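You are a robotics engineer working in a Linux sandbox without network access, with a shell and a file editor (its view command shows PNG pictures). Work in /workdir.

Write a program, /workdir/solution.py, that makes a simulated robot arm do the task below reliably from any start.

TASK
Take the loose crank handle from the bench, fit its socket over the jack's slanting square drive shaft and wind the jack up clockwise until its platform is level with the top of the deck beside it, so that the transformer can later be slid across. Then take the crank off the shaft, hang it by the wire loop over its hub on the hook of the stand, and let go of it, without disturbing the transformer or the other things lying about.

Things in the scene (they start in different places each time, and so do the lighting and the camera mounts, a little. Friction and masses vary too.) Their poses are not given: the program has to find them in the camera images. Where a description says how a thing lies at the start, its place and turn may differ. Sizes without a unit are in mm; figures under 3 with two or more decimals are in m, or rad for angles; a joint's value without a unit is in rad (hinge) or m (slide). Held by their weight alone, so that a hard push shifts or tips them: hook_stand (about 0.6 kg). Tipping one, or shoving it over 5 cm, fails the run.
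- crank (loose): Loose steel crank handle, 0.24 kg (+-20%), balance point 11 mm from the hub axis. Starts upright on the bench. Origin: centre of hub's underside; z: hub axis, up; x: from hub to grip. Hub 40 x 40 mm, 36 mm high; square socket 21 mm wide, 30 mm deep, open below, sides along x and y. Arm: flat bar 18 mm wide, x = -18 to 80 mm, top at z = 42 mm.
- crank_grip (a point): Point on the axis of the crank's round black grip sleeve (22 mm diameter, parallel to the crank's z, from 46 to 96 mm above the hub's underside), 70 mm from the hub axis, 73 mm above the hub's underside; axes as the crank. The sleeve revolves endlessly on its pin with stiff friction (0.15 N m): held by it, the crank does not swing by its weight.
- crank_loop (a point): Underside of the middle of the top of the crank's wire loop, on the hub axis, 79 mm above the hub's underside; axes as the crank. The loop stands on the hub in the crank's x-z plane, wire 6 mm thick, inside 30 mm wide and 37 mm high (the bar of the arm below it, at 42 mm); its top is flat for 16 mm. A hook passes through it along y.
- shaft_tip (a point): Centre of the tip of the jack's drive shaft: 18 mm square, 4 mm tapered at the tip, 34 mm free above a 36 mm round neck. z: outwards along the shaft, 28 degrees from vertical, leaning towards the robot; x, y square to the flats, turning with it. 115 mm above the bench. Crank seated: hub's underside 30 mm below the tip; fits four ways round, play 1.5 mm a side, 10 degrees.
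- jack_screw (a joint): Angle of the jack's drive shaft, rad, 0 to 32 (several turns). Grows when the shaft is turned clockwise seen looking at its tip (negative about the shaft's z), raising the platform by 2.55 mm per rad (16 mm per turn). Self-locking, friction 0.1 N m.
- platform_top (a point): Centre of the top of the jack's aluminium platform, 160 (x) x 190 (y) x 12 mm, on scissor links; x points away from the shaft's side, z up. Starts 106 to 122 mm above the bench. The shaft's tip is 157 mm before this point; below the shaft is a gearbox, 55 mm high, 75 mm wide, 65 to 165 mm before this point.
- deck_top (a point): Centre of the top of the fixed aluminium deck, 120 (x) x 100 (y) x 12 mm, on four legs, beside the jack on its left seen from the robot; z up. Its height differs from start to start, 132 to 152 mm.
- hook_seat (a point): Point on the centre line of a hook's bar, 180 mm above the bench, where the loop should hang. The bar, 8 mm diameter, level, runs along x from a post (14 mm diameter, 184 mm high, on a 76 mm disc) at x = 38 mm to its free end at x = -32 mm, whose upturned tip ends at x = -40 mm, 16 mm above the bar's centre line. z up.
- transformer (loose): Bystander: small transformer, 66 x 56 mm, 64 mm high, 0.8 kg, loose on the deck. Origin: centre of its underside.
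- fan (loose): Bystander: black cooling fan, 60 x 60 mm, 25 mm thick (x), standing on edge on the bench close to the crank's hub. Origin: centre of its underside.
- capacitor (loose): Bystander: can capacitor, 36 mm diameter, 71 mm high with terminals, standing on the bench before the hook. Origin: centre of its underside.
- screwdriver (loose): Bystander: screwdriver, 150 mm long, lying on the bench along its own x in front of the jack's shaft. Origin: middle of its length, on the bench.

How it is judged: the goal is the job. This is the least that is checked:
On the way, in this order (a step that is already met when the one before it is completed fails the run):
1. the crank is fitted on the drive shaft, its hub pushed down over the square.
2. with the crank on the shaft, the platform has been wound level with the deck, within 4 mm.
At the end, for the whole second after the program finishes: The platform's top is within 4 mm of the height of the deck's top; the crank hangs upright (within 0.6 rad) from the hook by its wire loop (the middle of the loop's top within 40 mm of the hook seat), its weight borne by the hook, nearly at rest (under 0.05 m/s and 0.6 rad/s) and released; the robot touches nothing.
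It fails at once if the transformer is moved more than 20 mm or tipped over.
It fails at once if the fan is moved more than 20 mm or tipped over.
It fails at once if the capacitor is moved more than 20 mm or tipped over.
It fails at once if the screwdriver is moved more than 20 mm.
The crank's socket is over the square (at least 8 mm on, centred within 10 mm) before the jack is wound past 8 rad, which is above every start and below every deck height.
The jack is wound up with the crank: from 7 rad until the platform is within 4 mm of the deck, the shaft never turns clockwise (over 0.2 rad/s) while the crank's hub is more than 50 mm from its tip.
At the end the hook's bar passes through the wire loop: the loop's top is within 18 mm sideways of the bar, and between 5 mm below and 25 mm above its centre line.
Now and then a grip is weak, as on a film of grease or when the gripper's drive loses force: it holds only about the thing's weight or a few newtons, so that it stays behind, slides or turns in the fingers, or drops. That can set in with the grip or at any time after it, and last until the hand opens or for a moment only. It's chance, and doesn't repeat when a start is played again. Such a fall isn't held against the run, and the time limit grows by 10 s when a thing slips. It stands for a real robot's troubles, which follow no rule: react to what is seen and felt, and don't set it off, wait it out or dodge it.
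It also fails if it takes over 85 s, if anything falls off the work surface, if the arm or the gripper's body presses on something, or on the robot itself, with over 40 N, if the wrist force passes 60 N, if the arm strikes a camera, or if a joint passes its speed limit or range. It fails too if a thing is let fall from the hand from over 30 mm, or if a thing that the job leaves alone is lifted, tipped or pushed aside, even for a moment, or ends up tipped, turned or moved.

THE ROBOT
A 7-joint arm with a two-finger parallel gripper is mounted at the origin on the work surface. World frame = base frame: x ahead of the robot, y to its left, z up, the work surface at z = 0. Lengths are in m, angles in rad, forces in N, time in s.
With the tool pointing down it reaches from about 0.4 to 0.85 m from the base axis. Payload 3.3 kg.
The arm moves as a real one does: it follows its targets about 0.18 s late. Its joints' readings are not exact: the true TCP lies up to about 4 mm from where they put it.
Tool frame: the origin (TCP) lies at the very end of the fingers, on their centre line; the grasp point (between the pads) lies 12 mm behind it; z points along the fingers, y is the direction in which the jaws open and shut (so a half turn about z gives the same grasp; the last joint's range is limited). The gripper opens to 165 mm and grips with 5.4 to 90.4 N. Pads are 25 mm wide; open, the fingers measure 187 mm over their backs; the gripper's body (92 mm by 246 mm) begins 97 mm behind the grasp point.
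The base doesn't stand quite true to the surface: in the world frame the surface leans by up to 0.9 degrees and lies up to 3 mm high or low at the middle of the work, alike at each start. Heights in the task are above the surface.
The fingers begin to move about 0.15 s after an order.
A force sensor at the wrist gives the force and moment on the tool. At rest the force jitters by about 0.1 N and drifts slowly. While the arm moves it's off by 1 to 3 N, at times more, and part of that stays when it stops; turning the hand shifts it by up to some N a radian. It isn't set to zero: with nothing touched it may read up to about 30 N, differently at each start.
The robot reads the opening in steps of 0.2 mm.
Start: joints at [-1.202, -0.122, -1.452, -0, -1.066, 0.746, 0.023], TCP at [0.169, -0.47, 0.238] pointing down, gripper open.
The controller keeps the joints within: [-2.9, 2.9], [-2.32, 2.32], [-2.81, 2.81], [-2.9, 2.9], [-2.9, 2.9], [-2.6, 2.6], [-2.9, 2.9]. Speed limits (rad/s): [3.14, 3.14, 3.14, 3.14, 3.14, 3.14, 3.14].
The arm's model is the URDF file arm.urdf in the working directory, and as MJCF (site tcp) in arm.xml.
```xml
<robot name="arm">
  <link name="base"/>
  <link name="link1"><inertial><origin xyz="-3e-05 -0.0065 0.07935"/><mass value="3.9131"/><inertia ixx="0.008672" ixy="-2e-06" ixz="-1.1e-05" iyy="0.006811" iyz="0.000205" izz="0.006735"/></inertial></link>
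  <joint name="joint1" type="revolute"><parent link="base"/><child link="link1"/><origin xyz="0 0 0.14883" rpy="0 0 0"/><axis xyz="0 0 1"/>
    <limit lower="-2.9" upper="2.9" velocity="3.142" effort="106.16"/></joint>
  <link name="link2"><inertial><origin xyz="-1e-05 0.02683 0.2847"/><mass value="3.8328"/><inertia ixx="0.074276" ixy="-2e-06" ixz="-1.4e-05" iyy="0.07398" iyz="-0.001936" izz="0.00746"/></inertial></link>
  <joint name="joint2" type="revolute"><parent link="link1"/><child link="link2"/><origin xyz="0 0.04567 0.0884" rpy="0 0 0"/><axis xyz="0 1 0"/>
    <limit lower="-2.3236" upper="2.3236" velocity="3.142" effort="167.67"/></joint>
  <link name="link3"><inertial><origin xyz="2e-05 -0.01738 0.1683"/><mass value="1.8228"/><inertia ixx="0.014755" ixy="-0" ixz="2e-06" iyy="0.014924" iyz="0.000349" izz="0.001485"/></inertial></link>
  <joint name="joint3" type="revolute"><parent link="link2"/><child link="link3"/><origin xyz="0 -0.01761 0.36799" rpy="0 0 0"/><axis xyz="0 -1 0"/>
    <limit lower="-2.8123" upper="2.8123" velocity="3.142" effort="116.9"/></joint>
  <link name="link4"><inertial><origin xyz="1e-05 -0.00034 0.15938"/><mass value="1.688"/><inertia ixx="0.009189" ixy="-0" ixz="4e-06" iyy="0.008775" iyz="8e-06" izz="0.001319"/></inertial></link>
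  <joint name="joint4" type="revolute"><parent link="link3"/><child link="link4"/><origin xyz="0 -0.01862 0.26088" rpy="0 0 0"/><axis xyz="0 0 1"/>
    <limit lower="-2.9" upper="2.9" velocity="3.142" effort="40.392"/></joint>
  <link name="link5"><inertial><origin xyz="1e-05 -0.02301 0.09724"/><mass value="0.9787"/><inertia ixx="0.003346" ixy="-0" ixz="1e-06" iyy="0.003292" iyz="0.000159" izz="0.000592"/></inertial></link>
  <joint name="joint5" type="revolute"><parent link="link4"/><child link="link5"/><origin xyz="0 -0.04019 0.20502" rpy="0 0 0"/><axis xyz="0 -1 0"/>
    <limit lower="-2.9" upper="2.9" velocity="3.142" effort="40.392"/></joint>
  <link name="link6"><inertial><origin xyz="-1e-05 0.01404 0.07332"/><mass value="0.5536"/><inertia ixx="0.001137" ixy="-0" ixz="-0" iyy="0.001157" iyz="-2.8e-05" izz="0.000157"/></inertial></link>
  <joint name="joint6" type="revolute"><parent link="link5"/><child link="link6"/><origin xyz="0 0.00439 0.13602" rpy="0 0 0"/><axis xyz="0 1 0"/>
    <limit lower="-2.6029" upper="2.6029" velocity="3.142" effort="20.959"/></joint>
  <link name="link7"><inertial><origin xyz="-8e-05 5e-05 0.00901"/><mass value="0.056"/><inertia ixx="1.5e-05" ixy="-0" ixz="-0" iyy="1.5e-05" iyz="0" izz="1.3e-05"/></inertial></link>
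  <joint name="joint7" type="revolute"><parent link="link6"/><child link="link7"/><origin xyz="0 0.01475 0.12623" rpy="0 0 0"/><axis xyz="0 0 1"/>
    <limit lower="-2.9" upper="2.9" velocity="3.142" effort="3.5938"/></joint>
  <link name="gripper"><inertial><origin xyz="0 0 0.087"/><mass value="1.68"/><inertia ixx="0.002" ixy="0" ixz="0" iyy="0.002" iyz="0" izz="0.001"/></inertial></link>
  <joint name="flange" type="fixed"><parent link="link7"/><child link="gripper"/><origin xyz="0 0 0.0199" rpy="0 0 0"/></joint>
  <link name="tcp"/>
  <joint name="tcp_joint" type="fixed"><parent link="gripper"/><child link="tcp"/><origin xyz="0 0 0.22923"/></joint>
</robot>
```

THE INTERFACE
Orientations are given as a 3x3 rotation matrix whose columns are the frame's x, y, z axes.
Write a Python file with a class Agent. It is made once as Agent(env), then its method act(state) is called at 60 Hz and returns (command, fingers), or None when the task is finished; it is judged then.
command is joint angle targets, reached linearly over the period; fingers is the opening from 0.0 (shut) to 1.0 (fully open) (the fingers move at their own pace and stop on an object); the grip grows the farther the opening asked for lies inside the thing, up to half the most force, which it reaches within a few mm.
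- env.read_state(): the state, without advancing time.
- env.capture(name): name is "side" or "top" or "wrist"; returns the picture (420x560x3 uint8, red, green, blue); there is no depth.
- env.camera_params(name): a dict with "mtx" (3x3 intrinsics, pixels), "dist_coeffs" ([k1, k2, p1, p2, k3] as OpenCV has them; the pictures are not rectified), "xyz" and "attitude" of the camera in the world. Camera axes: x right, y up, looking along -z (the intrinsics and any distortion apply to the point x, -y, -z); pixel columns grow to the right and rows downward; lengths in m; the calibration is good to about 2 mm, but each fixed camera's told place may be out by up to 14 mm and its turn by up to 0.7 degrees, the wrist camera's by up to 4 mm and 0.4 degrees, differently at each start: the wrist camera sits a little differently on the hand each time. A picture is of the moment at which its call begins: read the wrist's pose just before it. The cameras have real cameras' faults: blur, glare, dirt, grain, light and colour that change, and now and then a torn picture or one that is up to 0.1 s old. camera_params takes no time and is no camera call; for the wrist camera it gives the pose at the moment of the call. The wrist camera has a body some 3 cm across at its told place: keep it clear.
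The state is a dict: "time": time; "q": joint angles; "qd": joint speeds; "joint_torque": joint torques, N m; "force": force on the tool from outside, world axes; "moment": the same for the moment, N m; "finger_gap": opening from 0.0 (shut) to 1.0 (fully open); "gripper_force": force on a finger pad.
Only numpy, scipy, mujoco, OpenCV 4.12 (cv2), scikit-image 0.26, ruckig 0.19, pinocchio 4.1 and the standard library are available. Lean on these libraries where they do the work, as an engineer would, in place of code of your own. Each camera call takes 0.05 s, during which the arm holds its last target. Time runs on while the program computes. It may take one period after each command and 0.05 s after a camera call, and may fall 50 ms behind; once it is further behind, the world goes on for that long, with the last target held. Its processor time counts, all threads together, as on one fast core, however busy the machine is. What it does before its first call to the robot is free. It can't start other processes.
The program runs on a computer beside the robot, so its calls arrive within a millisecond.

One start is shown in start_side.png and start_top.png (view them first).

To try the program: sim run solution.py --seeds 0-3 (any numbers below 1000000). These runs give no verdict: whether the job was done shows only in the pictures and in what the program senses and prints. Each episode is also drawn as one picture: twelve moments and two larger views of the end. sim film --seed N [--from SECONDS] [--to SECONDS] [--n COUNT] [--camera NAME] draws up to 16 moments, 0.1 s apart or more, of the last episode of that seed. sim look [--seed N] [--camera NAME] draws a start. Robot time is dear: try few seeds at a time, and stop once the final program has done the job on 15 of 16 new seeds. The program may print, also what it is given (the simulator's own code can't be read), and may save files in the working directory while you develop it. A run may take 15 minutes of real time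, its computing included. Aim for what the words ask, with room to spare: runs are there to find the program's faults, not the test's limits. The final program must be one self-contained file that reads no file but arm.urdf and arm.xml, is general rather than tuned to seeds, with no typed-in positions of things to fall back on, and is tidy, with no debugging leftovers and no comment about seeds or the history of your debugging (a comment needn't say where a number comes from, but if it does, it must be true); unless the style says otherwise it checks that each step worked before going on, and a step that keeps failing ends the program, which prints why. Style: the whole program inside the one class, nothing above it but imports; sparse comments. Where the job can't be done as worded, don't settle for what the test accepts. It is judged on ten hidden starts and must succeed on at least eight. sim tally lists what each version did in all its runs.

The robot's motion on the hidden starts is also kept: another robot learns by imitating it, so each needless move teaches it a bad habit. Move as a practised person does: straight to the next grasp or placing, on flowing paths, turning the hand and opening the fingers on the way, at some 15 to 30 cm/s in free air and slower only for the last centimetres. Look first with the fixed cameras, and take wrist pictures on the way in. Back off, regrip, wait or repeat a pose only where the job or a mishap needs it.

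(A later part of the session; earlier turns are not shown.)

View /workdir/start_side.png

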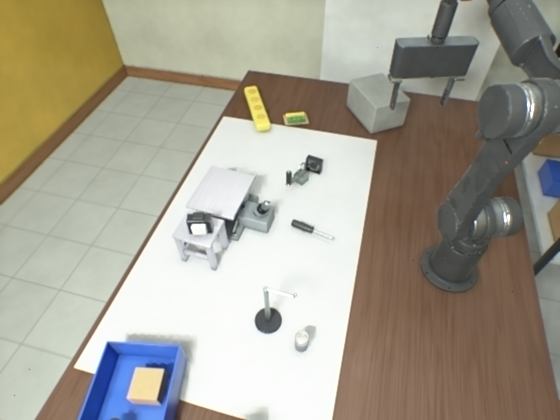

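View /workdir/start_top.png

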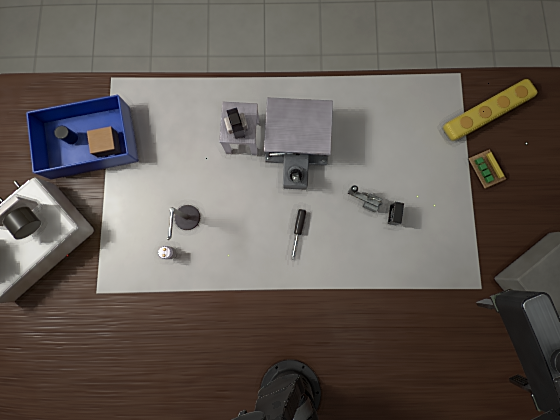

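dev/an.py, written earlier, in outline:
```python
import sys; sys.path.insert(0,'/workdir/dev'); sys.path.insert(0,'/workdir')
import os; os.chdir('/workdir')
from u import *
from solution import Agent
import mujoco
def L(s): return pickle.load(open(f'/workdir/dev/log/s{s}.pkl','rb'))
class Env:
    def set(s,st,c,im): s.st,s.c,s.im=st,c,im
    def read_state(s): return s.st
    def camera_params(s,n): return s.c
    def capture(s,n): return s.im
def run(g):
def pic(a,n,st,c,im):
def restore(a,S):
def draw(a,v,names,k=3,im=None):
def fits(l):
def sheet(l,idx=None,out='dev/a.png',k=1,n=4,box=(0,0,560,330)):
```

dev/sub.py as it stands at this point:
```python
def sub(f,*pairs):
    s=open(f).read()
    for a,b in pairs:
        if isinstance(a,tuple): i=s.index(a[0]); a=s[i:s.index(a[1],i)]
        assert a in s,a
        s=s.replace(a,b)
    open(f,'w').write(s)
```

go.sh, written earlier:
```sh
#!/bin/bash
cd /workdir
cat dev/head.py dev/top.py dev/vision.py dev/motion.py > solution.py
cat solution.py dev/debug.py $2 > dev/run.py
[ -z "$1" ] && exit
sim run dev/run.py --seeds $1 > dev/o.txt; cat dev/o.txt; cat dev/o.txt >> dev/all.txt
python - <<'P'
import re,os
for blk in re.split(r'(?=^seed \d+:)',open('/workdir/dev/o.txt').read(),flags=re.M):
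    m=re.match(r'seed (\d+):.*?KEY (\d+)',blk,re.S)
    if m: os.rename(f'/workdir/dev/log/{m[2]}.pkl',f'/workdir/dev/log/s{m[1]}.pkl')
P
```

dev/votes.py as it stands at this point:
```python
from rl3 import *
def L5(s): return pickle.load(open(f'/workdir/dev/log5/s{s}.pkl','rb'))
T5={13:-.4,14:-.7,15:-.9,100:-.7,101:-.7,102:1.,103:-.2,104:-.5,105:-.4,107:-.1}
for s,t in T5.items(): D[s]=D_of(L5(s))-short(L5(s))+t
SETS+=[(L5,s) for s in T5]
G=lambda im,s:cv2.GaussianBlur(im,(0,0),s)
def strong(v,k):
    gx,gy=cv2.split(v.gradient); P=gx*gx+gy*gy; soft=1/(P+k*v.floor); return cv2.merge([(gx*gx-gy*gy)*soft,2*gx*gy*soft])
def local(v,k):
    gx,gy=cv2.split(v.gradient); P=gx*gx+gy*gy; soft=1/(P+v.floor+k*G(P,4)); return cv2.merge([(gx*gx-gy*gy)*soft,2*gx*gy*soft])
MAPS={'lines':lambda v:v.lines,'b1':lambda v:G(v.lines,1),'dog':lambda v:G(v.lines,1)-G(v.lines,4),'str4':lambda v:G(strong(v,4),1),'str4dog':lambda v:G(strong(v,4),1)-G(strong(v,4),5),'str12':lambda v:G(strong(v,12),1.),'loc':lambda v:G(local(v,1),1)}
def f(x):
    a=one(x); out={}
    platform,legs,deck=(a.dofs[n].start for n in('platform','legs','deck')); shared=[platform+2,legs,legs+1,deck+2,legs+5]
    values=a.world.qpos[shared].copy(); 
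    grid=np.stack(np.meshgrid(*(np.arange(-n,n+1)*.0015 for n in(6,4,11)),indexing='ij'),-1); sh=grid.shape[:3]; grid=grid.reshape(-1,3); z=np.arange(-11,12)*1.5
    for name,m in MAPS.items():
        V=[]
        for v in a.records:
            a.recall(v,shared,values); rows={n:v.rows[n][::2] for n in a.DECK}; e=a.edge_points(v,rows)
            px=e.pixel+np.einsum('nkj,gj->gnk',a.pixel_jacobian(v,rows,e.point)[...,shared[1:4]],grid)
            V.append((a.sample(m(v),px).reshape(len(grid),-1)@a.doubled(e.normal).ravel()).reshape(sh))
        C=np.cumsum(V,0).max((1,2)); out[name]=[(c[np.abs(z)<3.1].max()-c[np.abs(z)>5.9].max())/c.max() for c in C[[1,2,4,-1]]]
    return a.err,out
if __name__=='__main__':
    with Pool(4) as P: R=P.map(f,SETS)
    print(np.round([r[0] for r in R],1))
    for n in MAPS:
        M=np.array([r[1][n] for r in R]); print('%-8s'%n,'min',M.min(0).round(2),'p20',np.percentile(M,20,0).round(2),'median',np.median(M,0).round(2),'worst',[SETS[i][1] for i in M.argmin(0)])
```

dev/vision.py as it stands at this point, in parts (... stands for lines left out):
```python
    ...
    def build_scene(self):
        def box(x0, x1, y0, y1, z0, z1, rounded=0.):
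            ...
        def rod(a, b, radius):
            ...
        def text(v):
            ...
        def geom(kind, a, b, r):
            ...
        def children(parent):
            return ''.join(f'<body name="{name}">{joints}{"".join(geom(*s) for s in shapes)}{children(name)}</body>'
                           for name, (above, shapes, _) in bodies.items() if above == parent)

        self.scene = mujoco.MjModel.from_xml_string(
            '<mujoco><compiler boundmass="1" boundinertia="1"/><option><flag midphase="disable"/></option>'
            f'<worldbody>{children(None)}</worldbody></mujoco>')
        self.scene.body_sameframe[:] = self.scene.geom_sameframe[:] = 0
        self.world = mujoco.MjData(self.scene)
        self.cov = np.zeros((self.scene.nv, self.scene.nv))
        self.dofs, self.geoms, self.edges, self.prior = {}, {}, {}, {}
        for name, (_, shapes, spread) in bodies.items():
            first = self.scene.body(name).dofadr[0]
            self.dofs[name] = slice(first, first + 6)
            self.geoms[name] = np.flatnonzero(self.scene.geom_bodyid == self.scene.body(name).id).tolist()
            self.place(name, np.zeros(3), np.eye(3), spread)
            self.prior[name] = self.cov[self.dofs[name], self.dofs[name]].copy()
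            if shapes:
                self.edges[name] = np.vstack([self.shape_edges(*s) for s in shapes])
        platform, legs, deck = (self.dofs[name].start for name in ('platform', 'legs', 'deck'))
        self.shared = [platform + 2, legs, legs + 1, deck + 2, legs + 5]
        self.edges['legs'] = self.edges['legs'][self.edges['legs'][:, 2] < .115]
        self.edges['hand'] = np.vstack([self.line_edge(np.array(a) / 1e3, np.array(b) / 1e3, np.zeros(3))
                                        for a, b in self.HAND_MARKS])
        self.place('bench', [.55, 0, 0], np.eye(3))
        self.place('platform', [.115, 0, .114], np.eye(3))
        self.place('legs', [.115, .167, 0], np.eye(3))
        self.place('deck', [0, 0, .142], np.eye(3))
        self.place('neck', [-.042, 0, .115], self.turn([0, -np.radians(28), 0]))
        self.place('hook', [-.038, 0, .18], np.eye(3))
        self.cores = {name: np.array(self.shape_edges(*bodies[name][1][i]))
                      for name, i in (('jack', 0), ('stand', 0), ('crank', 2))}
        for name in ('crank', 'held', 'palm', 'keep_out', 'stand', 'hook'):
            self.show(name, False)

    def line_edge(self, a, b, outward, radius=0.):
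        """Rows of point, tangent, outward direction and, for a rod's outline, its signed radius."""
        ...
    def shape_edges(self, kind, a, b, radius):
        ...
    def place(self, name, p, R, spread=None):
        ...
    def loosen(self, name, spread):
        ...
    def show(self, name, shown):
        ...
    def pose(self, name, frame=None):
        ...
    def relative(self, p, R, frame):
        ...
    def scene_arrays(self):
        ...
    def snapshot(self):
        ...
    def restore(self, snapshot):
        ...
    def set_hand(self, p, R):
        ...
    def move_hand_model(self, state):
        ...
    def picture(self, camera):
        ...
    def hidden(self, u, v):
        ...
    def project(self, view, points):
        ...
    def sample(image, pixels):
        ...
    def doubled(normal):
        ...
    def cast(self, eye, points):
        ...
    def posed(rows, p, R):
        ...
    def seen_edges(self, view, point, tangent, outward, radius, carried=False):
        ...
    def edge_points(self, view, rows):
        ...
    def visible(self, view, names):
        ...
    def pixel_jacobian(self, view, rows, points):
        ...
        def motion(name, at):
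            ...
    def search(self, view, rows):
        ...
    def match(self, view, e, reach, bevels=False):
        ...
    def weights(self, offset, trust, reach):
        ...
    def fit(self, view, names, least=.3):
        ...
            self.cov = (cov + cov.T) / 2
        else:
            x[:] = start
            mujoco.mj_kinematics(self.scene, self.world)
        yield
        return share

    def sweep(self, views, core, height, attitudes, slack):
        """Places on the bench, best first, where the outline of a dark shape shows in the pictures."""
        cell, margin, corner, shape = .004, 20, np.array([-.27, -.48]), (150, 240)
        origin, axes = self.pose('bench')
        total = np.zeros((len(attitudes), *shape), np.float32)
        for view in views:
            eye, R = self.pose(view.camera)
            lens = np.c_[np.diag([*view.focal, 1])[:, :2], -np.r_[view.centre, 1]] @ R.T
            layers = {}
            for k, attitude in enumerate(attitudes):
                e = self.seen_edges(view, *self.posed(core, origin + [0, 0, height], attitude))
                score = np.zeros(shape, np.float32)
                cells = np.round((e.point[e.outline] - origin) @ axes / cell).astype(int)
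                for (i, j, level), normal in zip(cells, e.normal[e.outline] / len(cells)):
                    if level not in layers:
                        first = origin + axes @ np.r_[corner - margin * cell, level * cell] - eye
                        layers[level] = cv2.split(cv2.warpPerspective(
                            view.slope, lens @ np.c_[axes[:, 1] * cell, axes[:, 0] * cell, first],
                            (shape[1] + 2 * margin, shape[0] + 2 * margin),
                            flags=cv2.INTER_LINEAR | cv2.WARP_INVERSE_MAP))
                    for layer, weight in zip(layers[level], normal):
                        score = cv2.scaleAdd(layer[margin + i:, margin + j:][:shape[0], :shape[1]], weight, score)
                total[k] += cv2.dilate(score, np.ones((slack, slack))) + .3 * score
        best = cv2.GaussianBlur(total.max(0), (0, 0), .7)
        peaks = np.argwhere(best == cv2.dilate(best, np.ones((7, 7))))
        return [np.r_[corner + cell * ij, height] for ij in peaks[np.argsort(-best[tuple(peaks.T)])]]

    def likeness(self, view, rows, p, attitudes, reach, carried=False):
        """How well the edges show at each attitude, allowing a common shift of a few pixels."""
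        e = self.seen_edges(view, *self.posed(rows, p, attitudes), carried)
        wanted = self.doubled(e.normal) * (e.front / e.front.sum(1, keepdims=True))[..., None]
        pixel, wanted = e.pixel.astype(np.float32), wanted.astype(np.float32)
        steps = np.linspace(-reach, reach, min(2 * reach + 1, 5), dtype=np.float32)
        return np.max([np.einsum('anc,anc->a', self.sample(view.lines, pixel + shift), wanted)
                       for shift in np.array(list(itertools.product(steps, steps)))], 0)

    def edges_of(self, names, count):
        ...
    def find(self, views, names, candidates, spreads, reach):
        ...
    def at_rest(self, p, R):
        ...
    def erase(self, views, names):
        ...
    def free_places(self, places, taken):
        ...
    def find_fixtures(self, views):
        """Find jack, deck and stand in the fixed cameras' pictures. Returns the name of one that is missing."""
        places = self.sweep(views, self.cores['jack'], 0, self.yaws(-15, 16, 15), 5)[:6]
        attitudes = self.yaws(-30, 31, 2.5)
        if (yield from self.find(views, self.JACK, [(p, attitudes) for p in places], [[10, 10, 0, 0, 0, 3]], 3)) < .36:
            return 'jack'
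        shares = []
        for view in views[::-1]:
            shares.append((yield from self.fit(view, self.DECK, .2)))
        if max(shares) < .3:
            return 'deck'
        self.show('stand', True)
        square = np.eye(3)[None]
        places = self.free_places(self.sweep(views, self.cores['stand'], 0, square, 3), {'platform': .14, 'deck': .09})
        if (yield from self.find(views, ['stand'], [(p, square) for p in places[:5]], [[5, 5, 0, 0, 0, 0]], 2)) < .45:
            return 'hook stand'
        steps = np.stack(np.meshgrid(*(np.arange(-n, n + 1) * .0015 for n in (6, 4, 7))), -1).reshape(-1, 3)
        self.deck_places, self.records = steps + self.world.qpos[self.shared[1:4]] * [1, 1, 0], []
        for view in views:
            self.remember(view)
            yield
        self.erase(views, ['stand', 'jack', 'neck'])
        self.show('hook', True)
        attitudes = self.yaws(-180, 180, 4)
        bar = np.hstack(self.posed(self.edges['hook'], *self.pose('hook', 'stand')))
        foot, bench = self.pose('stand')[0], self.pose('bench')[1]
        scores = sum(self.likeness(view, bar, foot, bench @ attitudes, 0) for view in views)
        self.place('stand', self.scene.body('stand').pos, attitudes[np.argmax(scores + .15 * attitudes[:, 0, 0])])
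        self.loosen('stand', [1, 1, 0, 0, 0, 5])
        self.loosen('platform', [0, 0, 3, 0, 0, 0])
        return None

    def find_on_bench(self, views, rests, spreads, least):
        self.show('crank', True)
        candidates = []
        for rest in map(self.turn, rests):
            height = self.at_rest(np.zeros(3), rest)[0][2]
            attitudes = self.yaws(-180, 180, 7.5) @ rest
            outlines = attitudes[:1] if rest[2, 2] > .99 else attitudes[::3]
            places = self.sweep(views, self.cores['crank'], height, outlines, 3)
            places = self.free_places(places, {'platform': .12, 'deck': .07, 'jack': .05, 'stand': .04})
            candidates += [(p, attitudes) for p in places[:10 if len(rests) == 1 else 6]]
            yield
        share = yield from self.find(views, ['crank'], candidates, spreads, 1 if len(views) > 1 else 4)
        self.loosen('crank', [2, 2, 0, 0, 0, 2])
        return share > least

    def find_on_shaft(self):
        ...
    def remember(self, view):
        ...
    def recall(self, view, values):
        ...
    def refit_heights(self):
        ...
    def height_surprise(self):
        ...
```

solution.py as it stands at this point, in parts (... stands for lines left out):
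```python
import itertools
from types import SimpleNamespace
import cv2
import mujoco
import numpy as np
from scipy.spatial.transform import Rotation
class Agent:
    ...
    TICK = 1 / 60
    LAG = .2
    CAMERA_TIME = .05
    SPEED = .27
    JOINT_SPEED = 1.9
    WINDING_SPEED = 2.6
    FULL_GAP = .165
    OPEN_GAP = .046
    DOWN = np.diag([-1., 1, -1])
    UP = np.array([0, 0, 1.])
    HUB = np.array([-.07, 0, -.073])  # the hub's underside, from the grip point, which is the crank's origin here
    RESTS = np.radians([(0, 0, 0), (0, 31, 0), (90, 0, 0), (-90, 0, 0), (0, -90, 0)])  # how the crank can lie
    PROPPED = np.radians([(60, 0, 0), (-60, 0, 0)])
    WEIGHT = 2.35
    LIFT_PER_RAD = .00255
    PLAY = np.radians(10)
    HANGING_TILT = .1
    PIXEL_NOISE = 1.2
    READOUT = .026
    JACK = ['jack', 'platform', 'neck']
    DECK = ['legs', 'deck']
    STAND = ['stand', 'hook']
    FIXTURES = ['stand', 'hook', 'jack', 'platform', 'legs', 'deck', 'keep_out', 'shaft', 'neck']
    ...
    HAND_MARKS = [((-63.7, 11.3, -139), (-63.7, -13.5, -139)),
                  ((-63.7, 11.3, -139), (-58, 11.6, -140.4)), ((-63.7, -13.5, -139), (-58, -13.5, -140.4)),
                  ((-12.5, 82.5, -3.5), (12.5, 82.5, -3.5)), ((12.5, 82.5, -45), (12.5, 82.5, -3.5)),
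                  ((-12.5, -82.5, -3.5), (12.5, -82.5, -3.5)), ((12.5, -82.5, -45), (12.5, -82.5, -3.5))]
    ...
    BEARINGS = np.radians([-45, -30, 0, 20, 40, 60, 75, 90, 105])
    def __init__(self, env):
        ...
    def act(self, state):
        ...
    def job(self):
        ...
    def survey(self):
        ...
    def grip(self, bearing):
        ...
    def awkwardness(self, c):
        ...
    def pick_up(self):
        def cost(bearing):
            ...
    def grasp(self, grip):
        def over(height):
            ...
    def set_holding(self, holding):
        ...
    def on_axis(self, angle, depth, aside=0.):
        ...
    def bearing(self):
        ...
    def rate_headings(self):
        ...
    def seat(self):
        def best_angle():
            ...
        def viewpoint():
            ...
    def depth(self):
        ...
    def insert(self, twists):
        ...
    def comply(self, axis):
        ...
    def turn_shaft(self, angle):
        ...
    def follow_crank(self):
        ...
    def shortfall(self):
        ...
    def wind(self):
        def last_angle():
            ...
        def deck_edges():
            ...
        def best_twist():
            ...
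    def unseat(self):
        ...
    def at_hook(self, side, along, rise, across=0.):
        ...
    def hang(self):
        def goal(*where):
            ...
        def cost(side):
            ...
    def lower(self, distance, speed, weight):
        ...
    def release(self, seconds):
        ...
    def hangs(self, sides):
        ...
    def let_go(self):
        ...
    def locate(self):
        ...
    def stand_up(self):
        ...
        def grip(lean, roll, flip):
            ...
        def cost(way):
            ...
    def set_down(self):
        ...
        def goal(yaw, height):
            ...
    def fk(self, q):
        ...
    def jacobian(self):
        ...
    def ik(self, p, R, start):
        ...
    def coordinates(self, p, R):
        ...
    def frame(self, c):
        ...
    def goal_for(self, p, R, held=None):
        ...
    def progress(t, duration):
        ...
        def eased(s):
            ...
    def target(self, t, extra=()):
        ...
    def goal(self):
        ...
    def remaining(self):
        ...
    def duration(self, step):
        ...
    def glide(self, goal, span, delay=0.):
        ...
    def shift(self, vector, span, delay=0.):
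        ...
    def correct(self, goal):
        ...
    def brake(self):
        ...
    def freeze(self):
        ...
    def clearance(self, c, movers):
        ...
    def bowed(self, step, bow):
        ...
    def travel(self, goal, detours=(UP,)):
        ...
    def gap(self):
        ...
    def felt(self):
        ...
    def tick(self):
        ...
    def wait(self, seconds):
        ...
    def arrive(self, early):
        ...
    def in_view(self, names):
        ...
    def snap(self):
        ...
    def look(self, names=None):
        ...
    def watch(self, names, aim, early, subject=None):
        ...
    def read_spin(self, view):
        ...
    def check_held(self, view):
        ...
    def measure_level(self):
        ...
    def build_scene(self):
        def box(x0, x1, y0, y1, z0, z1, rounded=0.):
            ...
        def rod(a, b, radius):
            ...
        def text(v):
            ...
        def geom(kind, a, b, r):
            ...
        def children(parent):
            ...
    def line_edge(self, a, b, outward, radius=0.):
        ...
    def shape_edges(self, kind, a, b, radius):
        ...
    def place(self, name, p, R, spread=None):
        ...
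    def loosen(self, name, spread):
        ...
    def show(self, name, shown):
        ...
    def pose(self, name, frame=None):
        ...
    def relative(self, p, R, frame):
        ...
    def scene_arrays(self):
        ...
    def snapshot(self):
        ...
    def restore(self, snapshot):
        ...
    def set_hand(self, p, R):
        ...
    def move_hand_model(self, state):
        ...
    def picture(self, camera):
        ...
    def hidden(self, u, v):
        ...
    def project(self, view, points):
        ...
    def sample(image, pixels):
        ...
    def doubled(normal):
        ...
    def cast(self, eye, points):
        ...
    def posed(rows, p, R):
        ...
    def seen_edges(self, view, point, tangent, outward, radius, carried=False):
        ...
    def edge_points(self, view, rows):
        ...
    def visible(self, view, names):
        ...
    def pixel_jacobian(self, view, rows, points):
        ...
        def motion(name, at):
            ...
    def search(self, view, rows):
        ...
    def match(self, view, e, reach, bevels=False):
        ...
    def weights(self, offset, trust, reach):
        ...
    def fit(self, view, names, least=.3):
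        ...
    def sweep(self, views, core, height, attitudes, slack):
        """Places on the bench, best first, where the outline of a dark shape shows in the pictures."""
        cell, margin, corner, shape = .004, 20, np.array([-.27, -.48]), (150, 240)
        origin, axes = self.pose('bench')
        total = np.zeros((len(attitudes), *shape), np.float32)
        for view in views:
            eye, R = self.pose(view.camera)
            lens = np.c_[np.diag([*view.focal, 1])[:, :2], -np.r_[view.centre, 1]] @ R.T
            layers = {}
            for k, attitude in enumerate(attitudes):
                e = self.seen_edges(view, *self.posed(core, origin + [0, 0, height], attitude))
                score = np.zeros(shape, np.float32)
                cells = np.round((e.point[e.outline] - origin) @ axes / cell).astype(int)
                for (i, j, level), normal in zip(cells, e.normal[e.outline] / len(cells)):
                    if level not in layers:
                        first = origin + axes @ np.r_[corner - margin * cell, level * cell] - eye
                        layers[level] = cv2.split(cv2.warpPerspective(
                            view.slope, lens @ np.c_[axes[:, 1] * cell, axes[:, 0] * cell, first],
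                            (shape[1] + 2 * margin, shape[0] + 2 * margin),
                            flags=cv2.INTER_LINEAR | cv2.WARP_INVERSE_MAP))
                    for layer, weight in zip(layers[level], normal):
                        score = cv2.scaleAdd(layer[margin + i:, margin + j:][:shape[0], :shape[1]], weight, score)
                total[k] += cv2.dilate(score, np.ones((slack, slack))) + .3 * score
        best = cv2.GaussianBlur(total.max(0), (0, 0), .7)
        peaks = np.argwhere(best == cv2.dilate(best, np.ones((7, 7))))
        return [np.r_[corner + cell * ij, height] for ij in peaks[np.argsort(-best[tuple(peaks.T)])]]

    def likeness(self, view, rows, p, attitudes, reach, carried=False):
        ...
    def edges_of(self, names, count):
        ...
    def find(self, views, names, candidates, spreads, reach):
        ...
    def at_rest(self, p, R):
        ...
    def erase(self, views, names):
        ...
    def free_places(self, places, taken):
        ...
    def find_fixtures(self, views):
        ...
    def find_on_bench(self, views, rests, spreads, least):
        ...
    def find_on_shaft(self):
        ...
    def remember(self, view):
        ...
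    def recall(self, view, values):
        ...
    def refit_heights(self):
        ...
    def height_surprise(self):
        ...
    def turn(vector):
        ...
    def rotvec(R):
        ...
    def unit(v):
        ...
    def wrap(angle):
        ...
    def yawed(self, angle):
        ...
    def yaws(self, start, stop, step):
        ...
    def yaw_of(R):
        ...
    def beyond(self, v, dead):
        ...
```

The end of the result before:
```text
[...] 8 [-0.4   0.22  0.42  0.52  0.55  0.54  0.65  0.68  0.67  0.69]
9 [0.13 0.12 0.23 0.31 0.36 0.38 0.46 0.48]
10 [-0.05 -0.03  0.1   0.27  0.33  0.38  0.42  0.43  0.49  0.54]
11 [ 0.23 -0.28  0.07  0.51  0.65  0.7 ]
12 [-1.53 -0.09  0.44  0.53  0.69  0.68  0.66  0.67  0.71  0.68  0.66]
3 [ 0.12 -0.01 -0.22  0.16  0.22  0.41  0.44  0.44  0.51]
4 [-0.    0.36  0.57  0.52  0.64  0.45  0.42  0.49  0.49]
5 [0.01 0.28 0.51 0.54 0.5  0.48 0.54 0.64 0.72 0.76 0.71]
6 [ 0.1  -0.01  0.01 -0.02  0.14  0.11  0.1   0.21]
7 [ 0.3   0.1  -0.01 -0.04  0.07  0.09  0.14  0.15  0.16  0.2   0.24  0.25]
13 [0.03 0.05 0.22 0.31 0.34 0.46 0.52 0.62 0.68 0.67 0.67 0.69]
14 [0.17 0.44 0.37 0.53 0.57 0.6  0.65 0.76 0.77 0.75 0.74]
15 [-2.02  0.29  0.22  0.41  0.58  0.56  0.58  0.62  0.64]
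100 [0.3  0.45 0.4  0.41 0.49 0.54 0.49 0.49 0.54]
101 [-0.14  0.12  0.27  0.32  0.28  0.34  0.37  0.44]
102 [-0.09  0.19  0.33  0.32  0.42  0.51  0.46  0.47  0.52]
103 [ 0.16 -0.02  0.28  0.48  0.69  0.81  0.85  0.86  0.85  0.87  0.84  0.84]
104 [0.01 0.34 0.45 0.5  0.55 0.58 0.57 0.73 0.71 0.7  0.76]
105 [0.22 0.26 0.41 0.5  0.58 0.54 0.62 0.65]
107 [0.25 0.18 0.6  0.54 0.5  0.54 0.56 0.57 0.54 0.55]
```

```bash
cd /workdir/dev && cat > votes5.py <<'E'
from votes import *
def f(x):
    a=one(x,seatviews=1); z=a.deck_places[:,2]*1e3; t=a.world.qpos[a.shared[3]]*1e3-a.err; c=sum(v.votes for v in a.records)
    return x[1],round(t,1),np.array([c[z==k].max() for k in np.unique(z)]).round(),np.round([v.scene[0][a.shared[0]]*1e3 for v in a.records],1),round(a.world.qpos[a.shared[0]]*1e3,1),(a.deck_places[c.argmax()]-a.world.qpos[a.shared[1:4]]).round(4)*1e3
with Pool(4) as P:
    print(np.arange(-7,8)*1.5)
    for r in P.map(f,[SETS[i] for i in (1,2,3,13,14,19)]): print(*r)
a=one(SETS[3],seatviews=1); show(a,'dev/a.png')
E
OPENBLAS_NUM_THREADS=1 python votes5.py
```

View /workdir/dev/a.png

```text
[-10.5  -9.   -7.5  -6.   -4.5  -3.   -1.5   0.    1.5   3.    4.5   6.    7.5   9.   10.5]
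2 -5.7 [196. 203. 210. 220. 219. 222. 220. 215. 214. 206. 198. 192. 183. 173. 169.] [6.1 6.1 6.4 7.2 6.9] 6.5 [-1.9 -0.7  2.7]
3 -1.4 [256. 263. 262. 283. 324. 348. 393. 408. 384. 390. 363. 339. 321. 312. 312.] [-5.9 -5.9 -5.5 -6.  -6.3 -6.7 -7.1 -7.2 -7.2] -7.7 [0.2 0.3 0.8]
6 2.4 [178. 187. 201. 206. 209. 211. 221. 241. 257. 260. 265. 269. 273. 261. 242.] [-3.  -3.  -2.  -2.9 -3.5 -3.9 -4. ] -4.0 [-1.5 -0.2  4.6]
6 1.7 [202. 213. 227. 237. 237. 238. 251. 267. 282. 302. 311. 310. 304. 288. 276.] [-3.  -3.  -3.  -3.8 -4.2 -4.2 -4.6 -4.7] -4.7 [-0.8 -0.2  1.3]
7 -10.8 [609. 636. 611. 621. 552. 498. 434. 394. 356. 367. 380. 379. 358. 329. 306.] [-4.8 -4.8 -3.8 -3.3 -3.3 -3.3 -3.4 -3.9 -4.2 -4.3 -4.5 -4.8] -4.7 [-1.   0.3  2.3]
101 7.6 [203. 209. 216. 229. 244. 251. 252. 259. 273. 290. 310. 328. 325. 325. 309.] [-0.2 -0.2  2.3  1.2  0.8  0.8  1.   1.1] 1.1 [ 0.7  0.7 -1.6]
```

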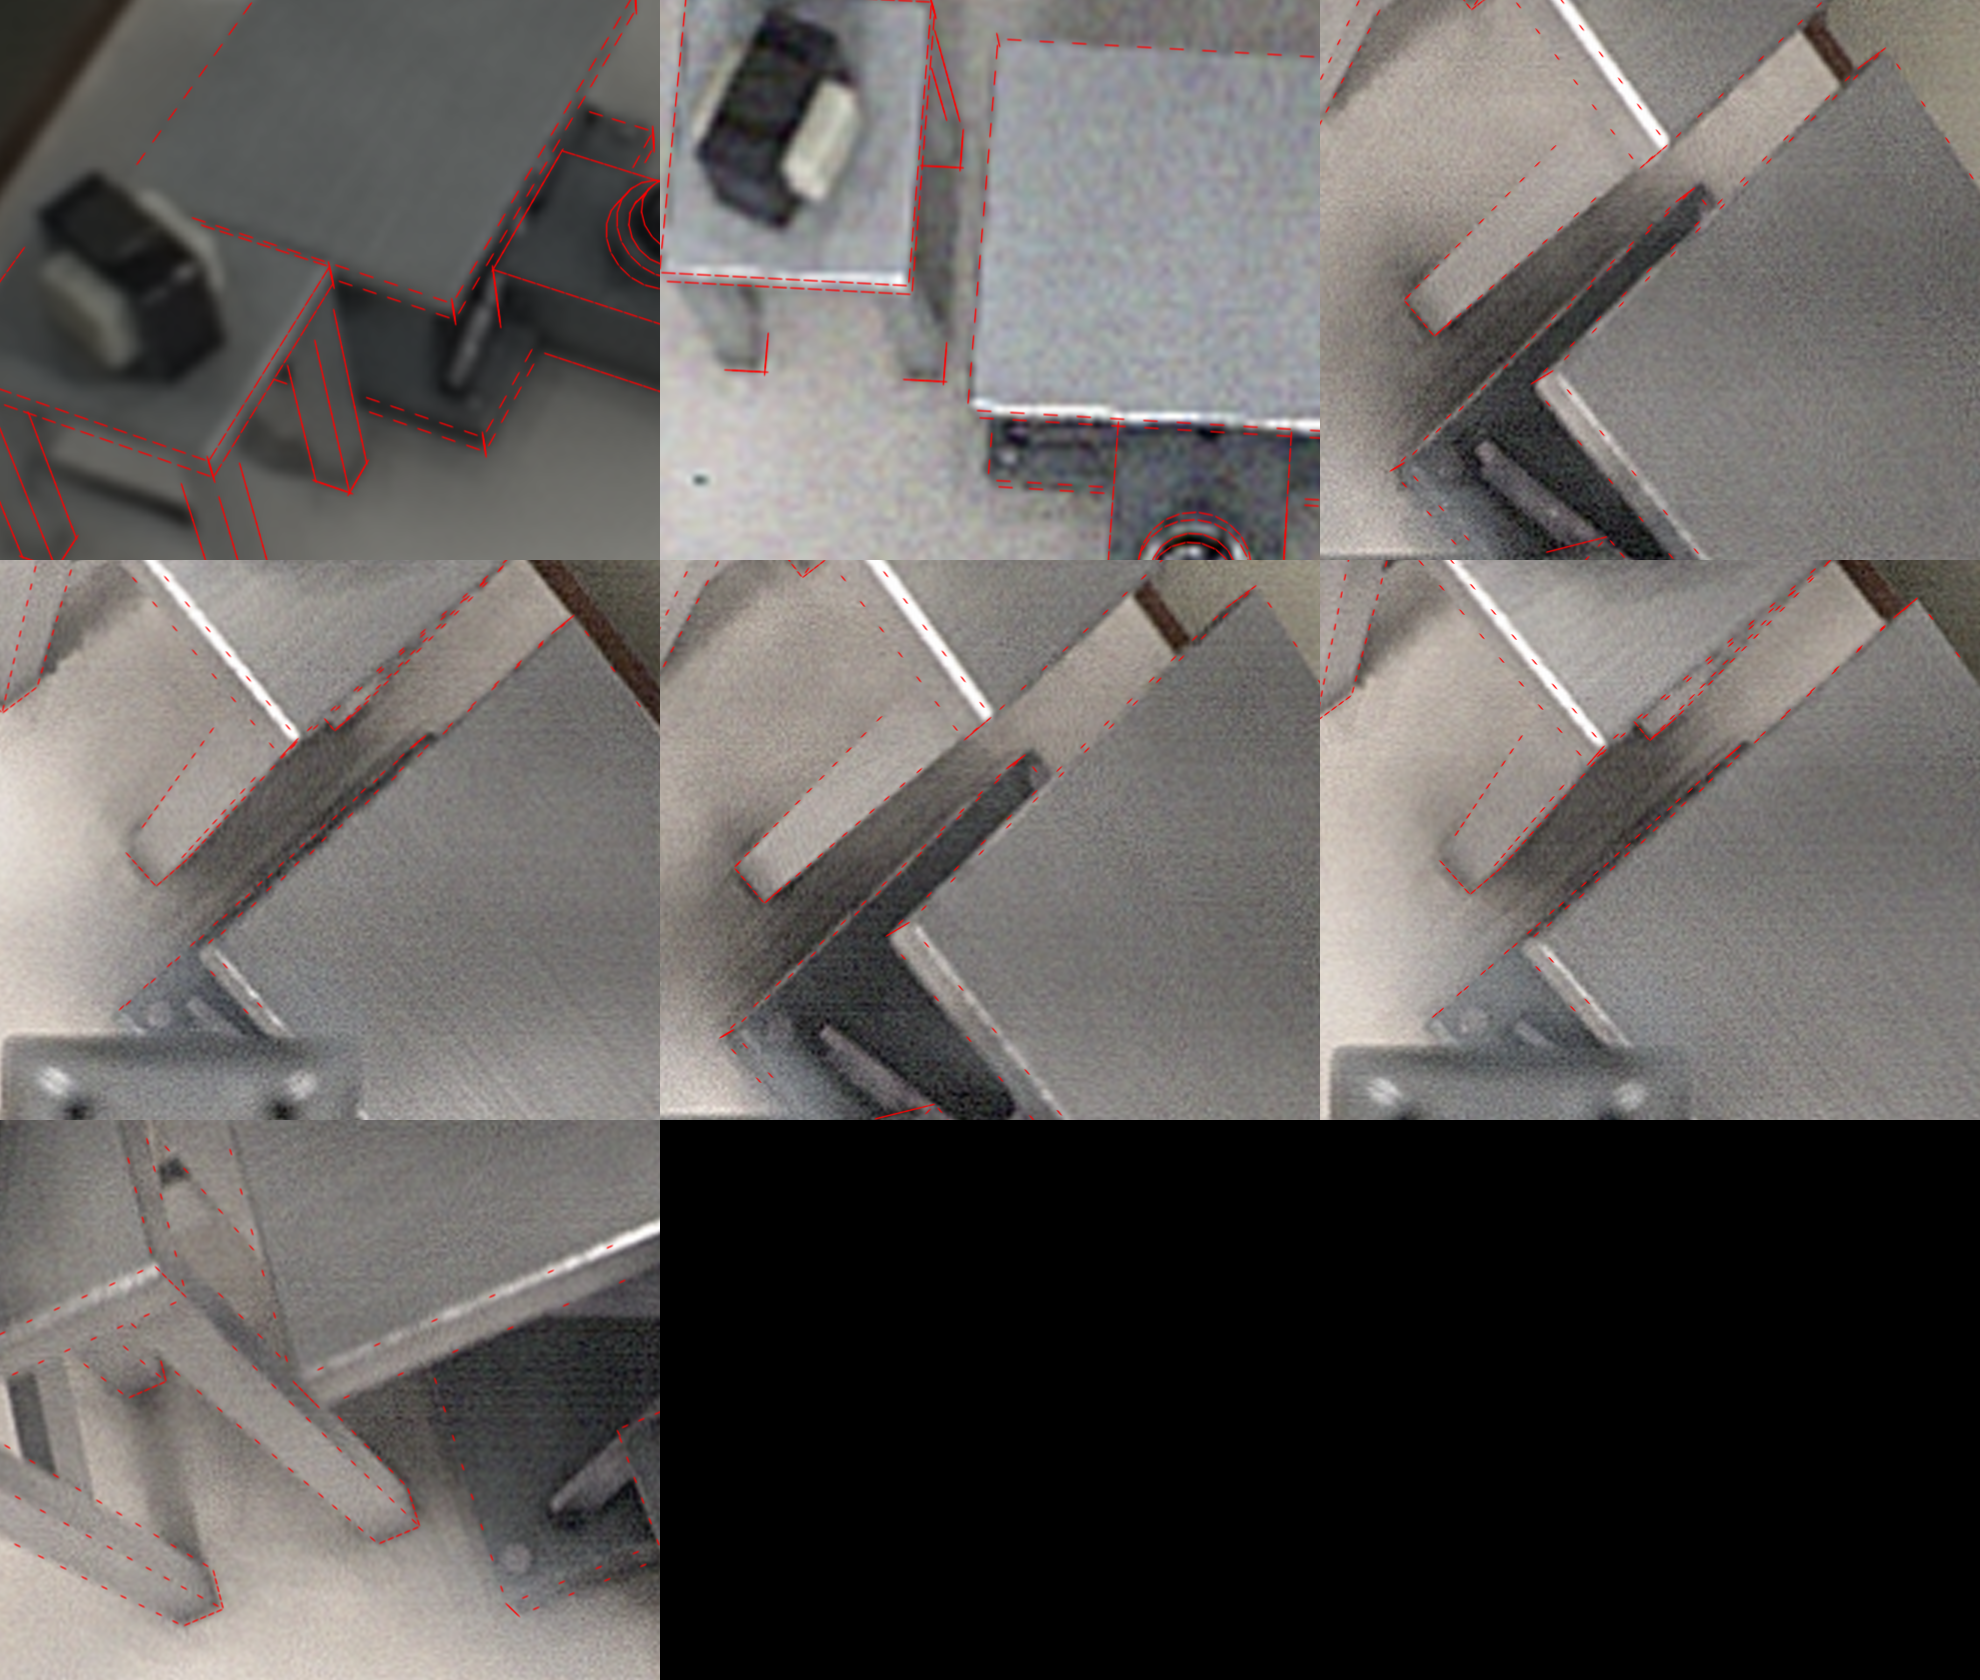

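```bash
cd /workdir/dev && cat > jk.py <<'E'
from an import *
from multiprocessing import Pool
import time,glob
def starts():
    for s in range(20):
        o=load(s); yield s,[(n,o['st'],o[n][0],o[n][1][0]) for n in('side','top')]
    for s in range(100,108):
        l=pickle.load(open(f'dev/log5/s{s}.pkl','rb')); yield s,[[p for p in l['pics'] if p[0]==n][0] for n in('side','top')]
def f(x):
    s,P=x; a=Agent(Env()); V=[pic(a,*p) for p in P]; t=time.process_time()
    g=a.sweep(V,a.cores['jack'],0,a.yaws(-15,16,15),5); t1=time.process_time()-t
    top=a.edges['platform']; pl=a.sweep(V,top*[.7,.7,1,1,1,1,1,1,1,1] if 0 else top,.114,a.yaws(-15,16,7.5),5) if 0 else []
    att=a.yaws(-30,31,2.5); t=time.process_time()
    rows=a.edges_of(a.JACK,130); o,ax=a.pose('bench'); sc=np.array([sum(a.likeness(v,rows,o+ax@p,ax@att,3) for v in V).max() for p in g[:60]]); t2=time.process_time()-t
    return s,sc.argmax(),np.sort(sc)[::-1][:3].round(2),(g[sc.argmax()]*1e3).round(),round(t1,3),round(t2/60,4)
if __name__=='__main__':
  with Pool(4) as P:
    for r in P.map(f,list(starts())): print(*r)
E
OPENBLAS_NUM_THREADS=1 python jk.py
```

```text
0 2 [0.71 0.36 0.27] [66. 52.  0.] 0.051 0.0069
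1 0 [0.91 0.35 0.3 ] [ 90. -40.   0.] 0.048 0.0076
2 3 [0.57 0.48 0.31] [ 74. -24.   0.] 0.051 0.0074
3 0 [0.79 0.4  0.35] [74. 16.  0.] 0.051 0.0076
4 0 [0.67 0.33 0.28] [114.   0.   0.] 0.041 0.0072
5 1 [0.91 0.33 0.26] [ 86. -32.   0.] 0.047 0.007
6 0 [0.83 0.35 0.26] [66. 36.  0.] 0.048 0.0069
7 0 [0.73 0.4  0.36] [94. 64.  0.] 0.047 0.007
8 0 [0.86 0.38 0.31] [34. 64.  0.] 0.048 0.0072
9 1 [0.69 0.36 0.26] [90.  4.  0.] 0.058 0.0073
10 0 [0.71 0.65 0.28] [118.   8.   0.] 0.053 0.0076
11 5 [0.41 0.36 0.22] [42. 12.  0.] 0.044 0.0073
12 0 [0.83 0.4  0.38] [50. 72.  0.] 0.047 0.007
13 2 [0.64 0.3  0.3 ] [86. 44.  0.] 0.049 0.0069
14 0 [0.81 0.31 0.28] [ 86. -64.   0.] 0.048 0.0074
15 1 [0.71 0.28 0.28] [102.  52.   0.] 0.049 0.0072
16 0 [0.56 0.36 0.31] [50. 36.  0.] 0.049 0.0072
17 3 [0.49 0.35 0.33] [ 70. -40.   0.] 0.045 0.007
18 0 [0.7  0.32 0.29] [66. 76.  0.] 0.046 0.007
19 0 [0.77 0.41 0.33] [62. 16.  0.] 0.048 0.0067
100 0 [0.54 0.34 0.31] [98. 32.  0.] 0.048 0.0072
101 0 [0.81 0.35 0.32] [74. -8.  0.] 0.065 0.0078
102 1 [0.6  0.31 0.31] [ 62. -48.   0.] 0.057 0.0075
103 0 [0.94 0.33 0.27] [50. 36.  0.] 0.046 0.007
104 2 [0.62 0.34 0.32] [94. 28.  0.] 0.046 0.0072
105 2 [0.51 0.32 0.26] [70.  0.  0.] 0.043 0.007
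106 16 [0.73 0.38 0.29] [110.   0.   0.] 0.049 0.0072
107 0 [0.71 0.27 0.27] [ 70. -52.   0.] 0.043 0.0069
```

```bash
cd /workdir/dev && cat > jk2.py <<'E'
from jk import *
SRC=open('/workdir/solution.py').read()
def make(img):
    s=SRC.replace("cell, margin, corner, shape = .004, 20,","cell, margin, corner, shape = .004, 56,").replace("cells = np.round((e.point[e.outline] - origin)","cells = np.round((e.point[e.front] - origin)").replace("zip(cells, e.normal[e.outline] / len(cells))","zip(cells, self.doubled(e.normal[e.front]) / len(cells))").replace("view.slope, lens @",f"view.{img}, lens @")
    g={}; exec(s,g); return g['Agent']
def g(x):
    s,P=x; out=[]
    a=Agent(Env()); V=[pic(a,*p) for p in P]; gg=a.sweep(V,a.cores['jack'],0,a.yaws(-15,16,15),5)[:30]
    run(a.find(V,a.JACK,[(p,a.yaws(-30,31,2.5)) for p in gg],[[10,10,0,0,0,3]],3)); true=a.pose('jack','bench')[0]
    for img,step,slack in (('blurred',5,3),('lines',5,3),('lines',5,5),('blurred',7.5,3)):
        a=make(img)(Env()); V=[pic(a,*p) for p in P]; t=time.process_time()
        pl=np.array(a.sweep(V,a.edges_of(a.JACK,130),0,a.yaws(-15,16,step),slack)[:50]); t=time.process_time()-t
        d=np.linalg.norm((pl-true)[:,:2],axis=1); k=np.flatnonzero(d<.02); out.append((int(k[0]),round(d[k[0]]*1e3),round(t,2)) if len(k) else None)
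    return s,out
with Pool(4) as P:
    for r in P.map(g,list(starts())): print(*r)
E
OPENBLAS_NUM_THREADS=1 python jk2.py
```

```text
0 [(0, 3, 0.16), (0, 3, 0.17), (0, 6, 0.14), (0, 6, 0.12)]
1 [(0, 10, 0.13), (0, 10, 0.13), (0, 10, 0.15), (0, 7, 0.12)]
2 [(0, 8, 0.12), (0, 8, 0.13), (0, 8, 0.16), (0, 8, 0.1)]
3 [(0, 5, 0.13), (0, 4, 0.14), (0, 4, 0.18), (0, 5, 0.14)]
4 [(0, 4, 0.16), (0, 4, 0.17), (0, 4, 0.15), (0, 4, 0.12)]
5 [(0, 11, 0.13), (0, 8, 0.14), (0, 8, 0.14), (0, 11, 0.14)]
6 [(0, 1, 0.13), (0, 1, 0.15), (0, 1, 0.14), (0, 5, 0.11)]
7 [(0, 8, 0.13), (0, 11, 0.15), (0, 8, 0.18), (0, 8, 0.14)]
8 [(0, 2, 0.14), (0, 2, 0.14), (0, 2, 0.13), (0, 2, 0.11)]
9 [(0, 8, 0.13), (0, 7, 0.13), (0, 8, 0.13), (0, 11, 0.11)]
10 [(0, 6, 0.14), (0, 10, 0.15), (0, 3, 0.16), (0, 9, 0.12)]
11 [(0, 9, 0.14), (0, 9, 0.15), (0, 9, 0.13), (0, 9, 0.11)]
12 [(0, 5, 0.14), (0, 5, 0.15), (0, 5, 0.12), (0, 3, 0.12)]
13 [(0, 6, 0.14), (0, 7, 0.13), (0, 6, 0.13), (0, 5, 0.11)]
14 [(0, 4, 0.15), (0, 3, 0.14), (0, 8, 0.15), (0, 8, 0.13)]
15 [(0, 6, 0.15), (0, 6, 0.13), (0, 6, 0.13), (0, 6, 0.11)]
16 [(0, 6, 0.11), (0, 8, 0.12), (0, 6, 0.11), (0, 6, 0.09)]
17 [(0, 9, 0.1), (0, 9, 0.11), (0, 9, 0.1), (0, 9, 0.08)]
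18 [(0, 5, 0.11), (0, 5, 0.11), (0, 5, 0.1), (0, 5, 0.09)]
19 [(0, 6, 0.11), (0, 6, 0.11), (0, 6, 0.1), (0, 6, 0.09)]
100 [(0, 9, 0.12), (0, 16, 0.08), (0, 9, 0.08), (0, 3, 0.07)]
101 [(0, 5, 0.1), (0, 5, 0.1), (0, 5, 0.1), (0, 8, 0.08)]
102 [(0, 14, 0.11), (0, 14, 0.08), (0, 10, 0.08), (0, 10, 0.08)]
103 [(0, 5, 0.08), (0, 5, 0.09), (0, 8, 0.1), (0, 5, 0.09)]
104 [(0, 5, 0.09), (0, 5, 0.09), (0, 5, 0.08), (0, 5, 0.08)]
105 [(0, 9, 0.09), (0, 17, 0.1), (0, 6, 0.09), (0, 9, 0.08)]
106 [(0, 9, 0.1), (0, 8, 0.1), (0, 8, 0.11), (0, 9, 0.1)]
107 [(0, 9, 0.11), (0, 13, 0.11), (0, 9, 0.11), (0, 7, 0.09)]
```

```bash
cd /workdir/dev && python - <<'E'
from sub import sub
sub('vision.py',
(("    def sweep(self","    def likeness"),'''    def sweep(self, views, rows, height, attitudes, dark):
        """Places on the bench, best first, where these edges show; for a dark shape, only its outline counts."""
        cell, margin, corner, shape = .004, 20 if dark else 56, np.array([-.27, -.48]), (150, 240)
        origin, axes = self.pose('bench')
        total = np.zeros((len(attitudes), *shape), np.float32)
        for view in views:
            eye, R = self.pose(view.camera)
            lens = np.c_[np.diag([*view.focal, 1])[:, :2], -np.r_[view.centre, 1]] @ R.T
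            image, layers = view.slope if dark else view.blurred, {}
            for k, attitude in enumerate(attitudes):
                e = self.seen_edges(view, *self.posed(rows, origin + [0, 0, height], attitude))
                used, wanted = (e.outline, e.normal) if dark else (e.front, self.doubled(e.normal))
                score = np.zeros(shape, np.float32)
                cells = np.round((e.point[used] - origin) @ axes / cell).astype(int)
                for (i, j, level), weights in zip(cells, wanted[used] / len(cells)):
                    if level not in layers:
                        first = origin + axes @ np.r_[corner - margin * cell, level * cell] - eye
                        layers[level] = cv2.split(cv2.warpPerspective(
                            image, lens @ np.c_[axes[:, 1] * cell, axes[:, 0] * cell, first],
                            (shape[1] + 2 * margin, shape[0] + 2 * margin),
                            flags=cv2.INTER_LINEAR | cv2.WARP_INVERSE_MAP))
                    for layer, weight in zip(layers[level], weights):
                        score = cv2.scaleAdd(layer[margin + i:, margin + j:][:shape[0], :shape[1]], float(weight), score)
                total[k] += cv2.dilate(score, np.ones((3, 3))) + .3 * score
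        best = cv2.GaussianBlur(total.max(0), (0, 0), .7)
        peaks = np.argwhere(best == cv2.dilate(best, np.ones((7, 7))))
        return [np.r_[corner + cell * ij, height] for ij in peaks[np.argsort(-best[tuple(peaks.T)])]]

'''),
("self.sweep(views, self.cores['jack'], 0, self.yaws(-15, 16, 15), 5)[:6]","self.sweep(views, self.edges_of(self.JACK, 130), 0, self.yaws(-15, 16, 5), False)[:5]"),
("self.cores['stand'], 0, square, 3)","self.cores['stand'], 0, square, True)"),
("height, outlines, 3)","height, outlines, True)"),
("(('jack', 0), ('stand', 0), ('crank', 2))","(('stand', 0), ('crank', 2))"))
E
./go.sh; cat > jk3.py <<'E'
from jk import *
def g(x):
    s,P=x; out=[]
    a=Agent(Env()); V=[pic(a,*p) for p in P]; sh=[]; f0=a.find
    def find(*z):
        r=yield from f0(*z); sh.append(round(r,2)); return r
    a.find=find
    m=run(a.find_fixtures(V)); ok=run(a.find_on_bench(V,a.RESTS[:1],[[4,4,.5,.3,.3,4]],.42)); V=[pic(a,*p) for p in P]
    for n,h,att in (('stand',0,np.eye(3)[None]),('crank',.073,a.yaws(-180,180,15))):
      for dark in (True,False):
        t=time.process_time(); true=a.pose(n,'bench')[0]
        pl=a.sweep(V,a.cores[n] if dark else a.edges_of([n],100),h,att[:1] if dark else att,dark); t=time.process_time()-t
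        pl=np.array(a.free_places(pl,{'platform': .14, 'deck': .09} if n=='stand' else {'platform': .12, 'deck': .07, 'jack': .05, 'stand': .04}))
        d=np.linalg.norm((pl-true)[:,:2],axis=1); k=np.flatnonzero(d<.012); out.append((int(k[0]),round(d[k[0]]*1e3),round(t,2)) if len(k) else None)
    return s,m,ok,sh,out
with Pool(4) as P:
    for r in P.map(g,list(starts())): print(*r)
E
OPENBLAS_NUM_THREADS=1 python jk3.py
```

```text
0 None True [0.66, 0.79, 0.69] [(0, 1, 0.01), (0, 3, 0.08), (0, 2, 0.03), (13, 8, 0.24)]
1 None True [0.73, 0.83, 0.59] [(0, 1, 0.01), (0, 1, 0.07), (0, 1, 0.03), (1, 5, 0.23)]
2 None True [0.62, 0.86, 0.62] [(0, 0, 0.01), (0, 0, 0.07), (0, 0, 0.03), (2, 6, 0.24)]
3 None True [0.68, 0.79, 0.69] [(0, 2, 0.01), (0, 2, 0.07), (0, 0, 0.03), (12, 4, 0.22)]
4 None True [0.58, 0.84, 0.66] [(0, 3, 0.02), (0, 1, 0.07), (0, 1, 0.03), (1, 1, 0.26)]
5 None True [0.63, 0.88, 0.58] [(0, 0, 0.01), (0, 0, 0.07), (0, 1, 0.03), (1, 4, 0.23)]
6 None True [0.66, 0.86, 0.54] [(0, 1, 0.01), (0, 1, 0.07), (0, 1, 0.03), (12, 1, 0.24)]
7 None True [0.62, 0.83, 0.62] [(0, 2, 0.01), (0, 2, 0.08), (0, 2, 0.03), (1, 2, 0.25)]
8 None True [0.7, 0.86, 0.48] [(0, 2, 0.01), (0, 2, 0.06), (0, 8, 0.03), (30, 9, 0.25)]
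9 None True [0.64, 0.76, 0.62] [(0, 0, 0.01), (0, 0, 0.07), (0, 1, 0.02), (10, 1, 0.2)]
10 None True [0.66, 0.86, 0.6] [(0, 0, 0.01), (0, 0, 0.06), (0, 2, 0.03), (3, 2, 0.24)]
11 None True [0.44, 0.72, 0.56] [(0, 1, 0.01), (0, 1, 0.08), (0, 1, 0.03), (1, 1, 0.26)]
12 None True [0.62, 0.81, 0.71] [(0, 1, 0.01), (0, 1, 0.07), (0, 1, 0.03), (0, 3, 0.25)]
13 None True [0.65, 0.82, 0.67] [(0, 1, 0.01), (0, 1, 0.08), (0, 2, 0.03), (0, 2, 0.27)]
14 None True [0.65, 0.79, 0.68] [(0, 3, 0.01), (0, 3, 0.06), (0, 3, 0.02), (5, 3, 0.21)]
15 None True [0.63, 0.79, 0.71] [(0, 1, 0.02), (0, 1, 0.08), (0, 0, 0.03), (0, 4, 0.26)]
16 None True [0.62, 0.86, 0.6] [(0, 1, 0.01), (0, 1, 0.09), (0, 1, 0.03), (0, 1, 0.28)]
17 None True [0.7, 0.82, 0.72] [(0, 1, 0.01), (0, 1, 0.06), (0, 1, 0.03), (1, 4, 0.23)]
18 None True [0.6, 0.84, 0.62] [(0, 1, 0.01), (0, 1, 0.07), (0, 2, 0.02), (10, 3, 0.24)]
19 None True [0.6, 0.86, 0.67] [(0, 2, 0.01), (0, 2, 0.06), (0, 1, 0.03), (11, 1, 0.22)]
100 None True [0.67, 0.86, 0.65] [(0, 2, 0.01), (0, 2, 0.09), (0, 1, 0.03), (2, 3, 0.23)]
101 None True [0.69, 0.86, 0.6] [(0, 0, 0.01), (0, 0, 0.05), (0, 0, 0.03), (18, 0, 0.21)]
102 None True [0.67, 0.82, 0.71] [(0, 1, 0.01), (0, 4, 0.08), (0, 1, 0.03), (10, 1, 0.24)]
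103 None True [0.73, 0.88, 0.54] [(0, 2, 0.01), (0, 2, 0.05), (0, 1, 0.03), (8, 1, 0.21)]
104 None True [0.63, 0.85, 0.69] [(0, 2, 0.02), (0, 2, 0.06), (0, 1, 0.03), (1, 1, 0.24)]
105 None True [0.6, 0.79, 0.62] [(0, 3, 0.01), (0, 3, 0.06), (0, 2, 0.03), (1, 2, 0.24)]
106 None True [0.7, 0.9, 0.66] [(0, 1, 0.01), (0, 1, 0.06), (0, 1, 0.03), (0, 3, 0.25)]
107 None True [0.72, 0.83, 0.72] [(0, 1, 0.01), (0, 1, 0.06), (0, 1, 0.03), None]
```

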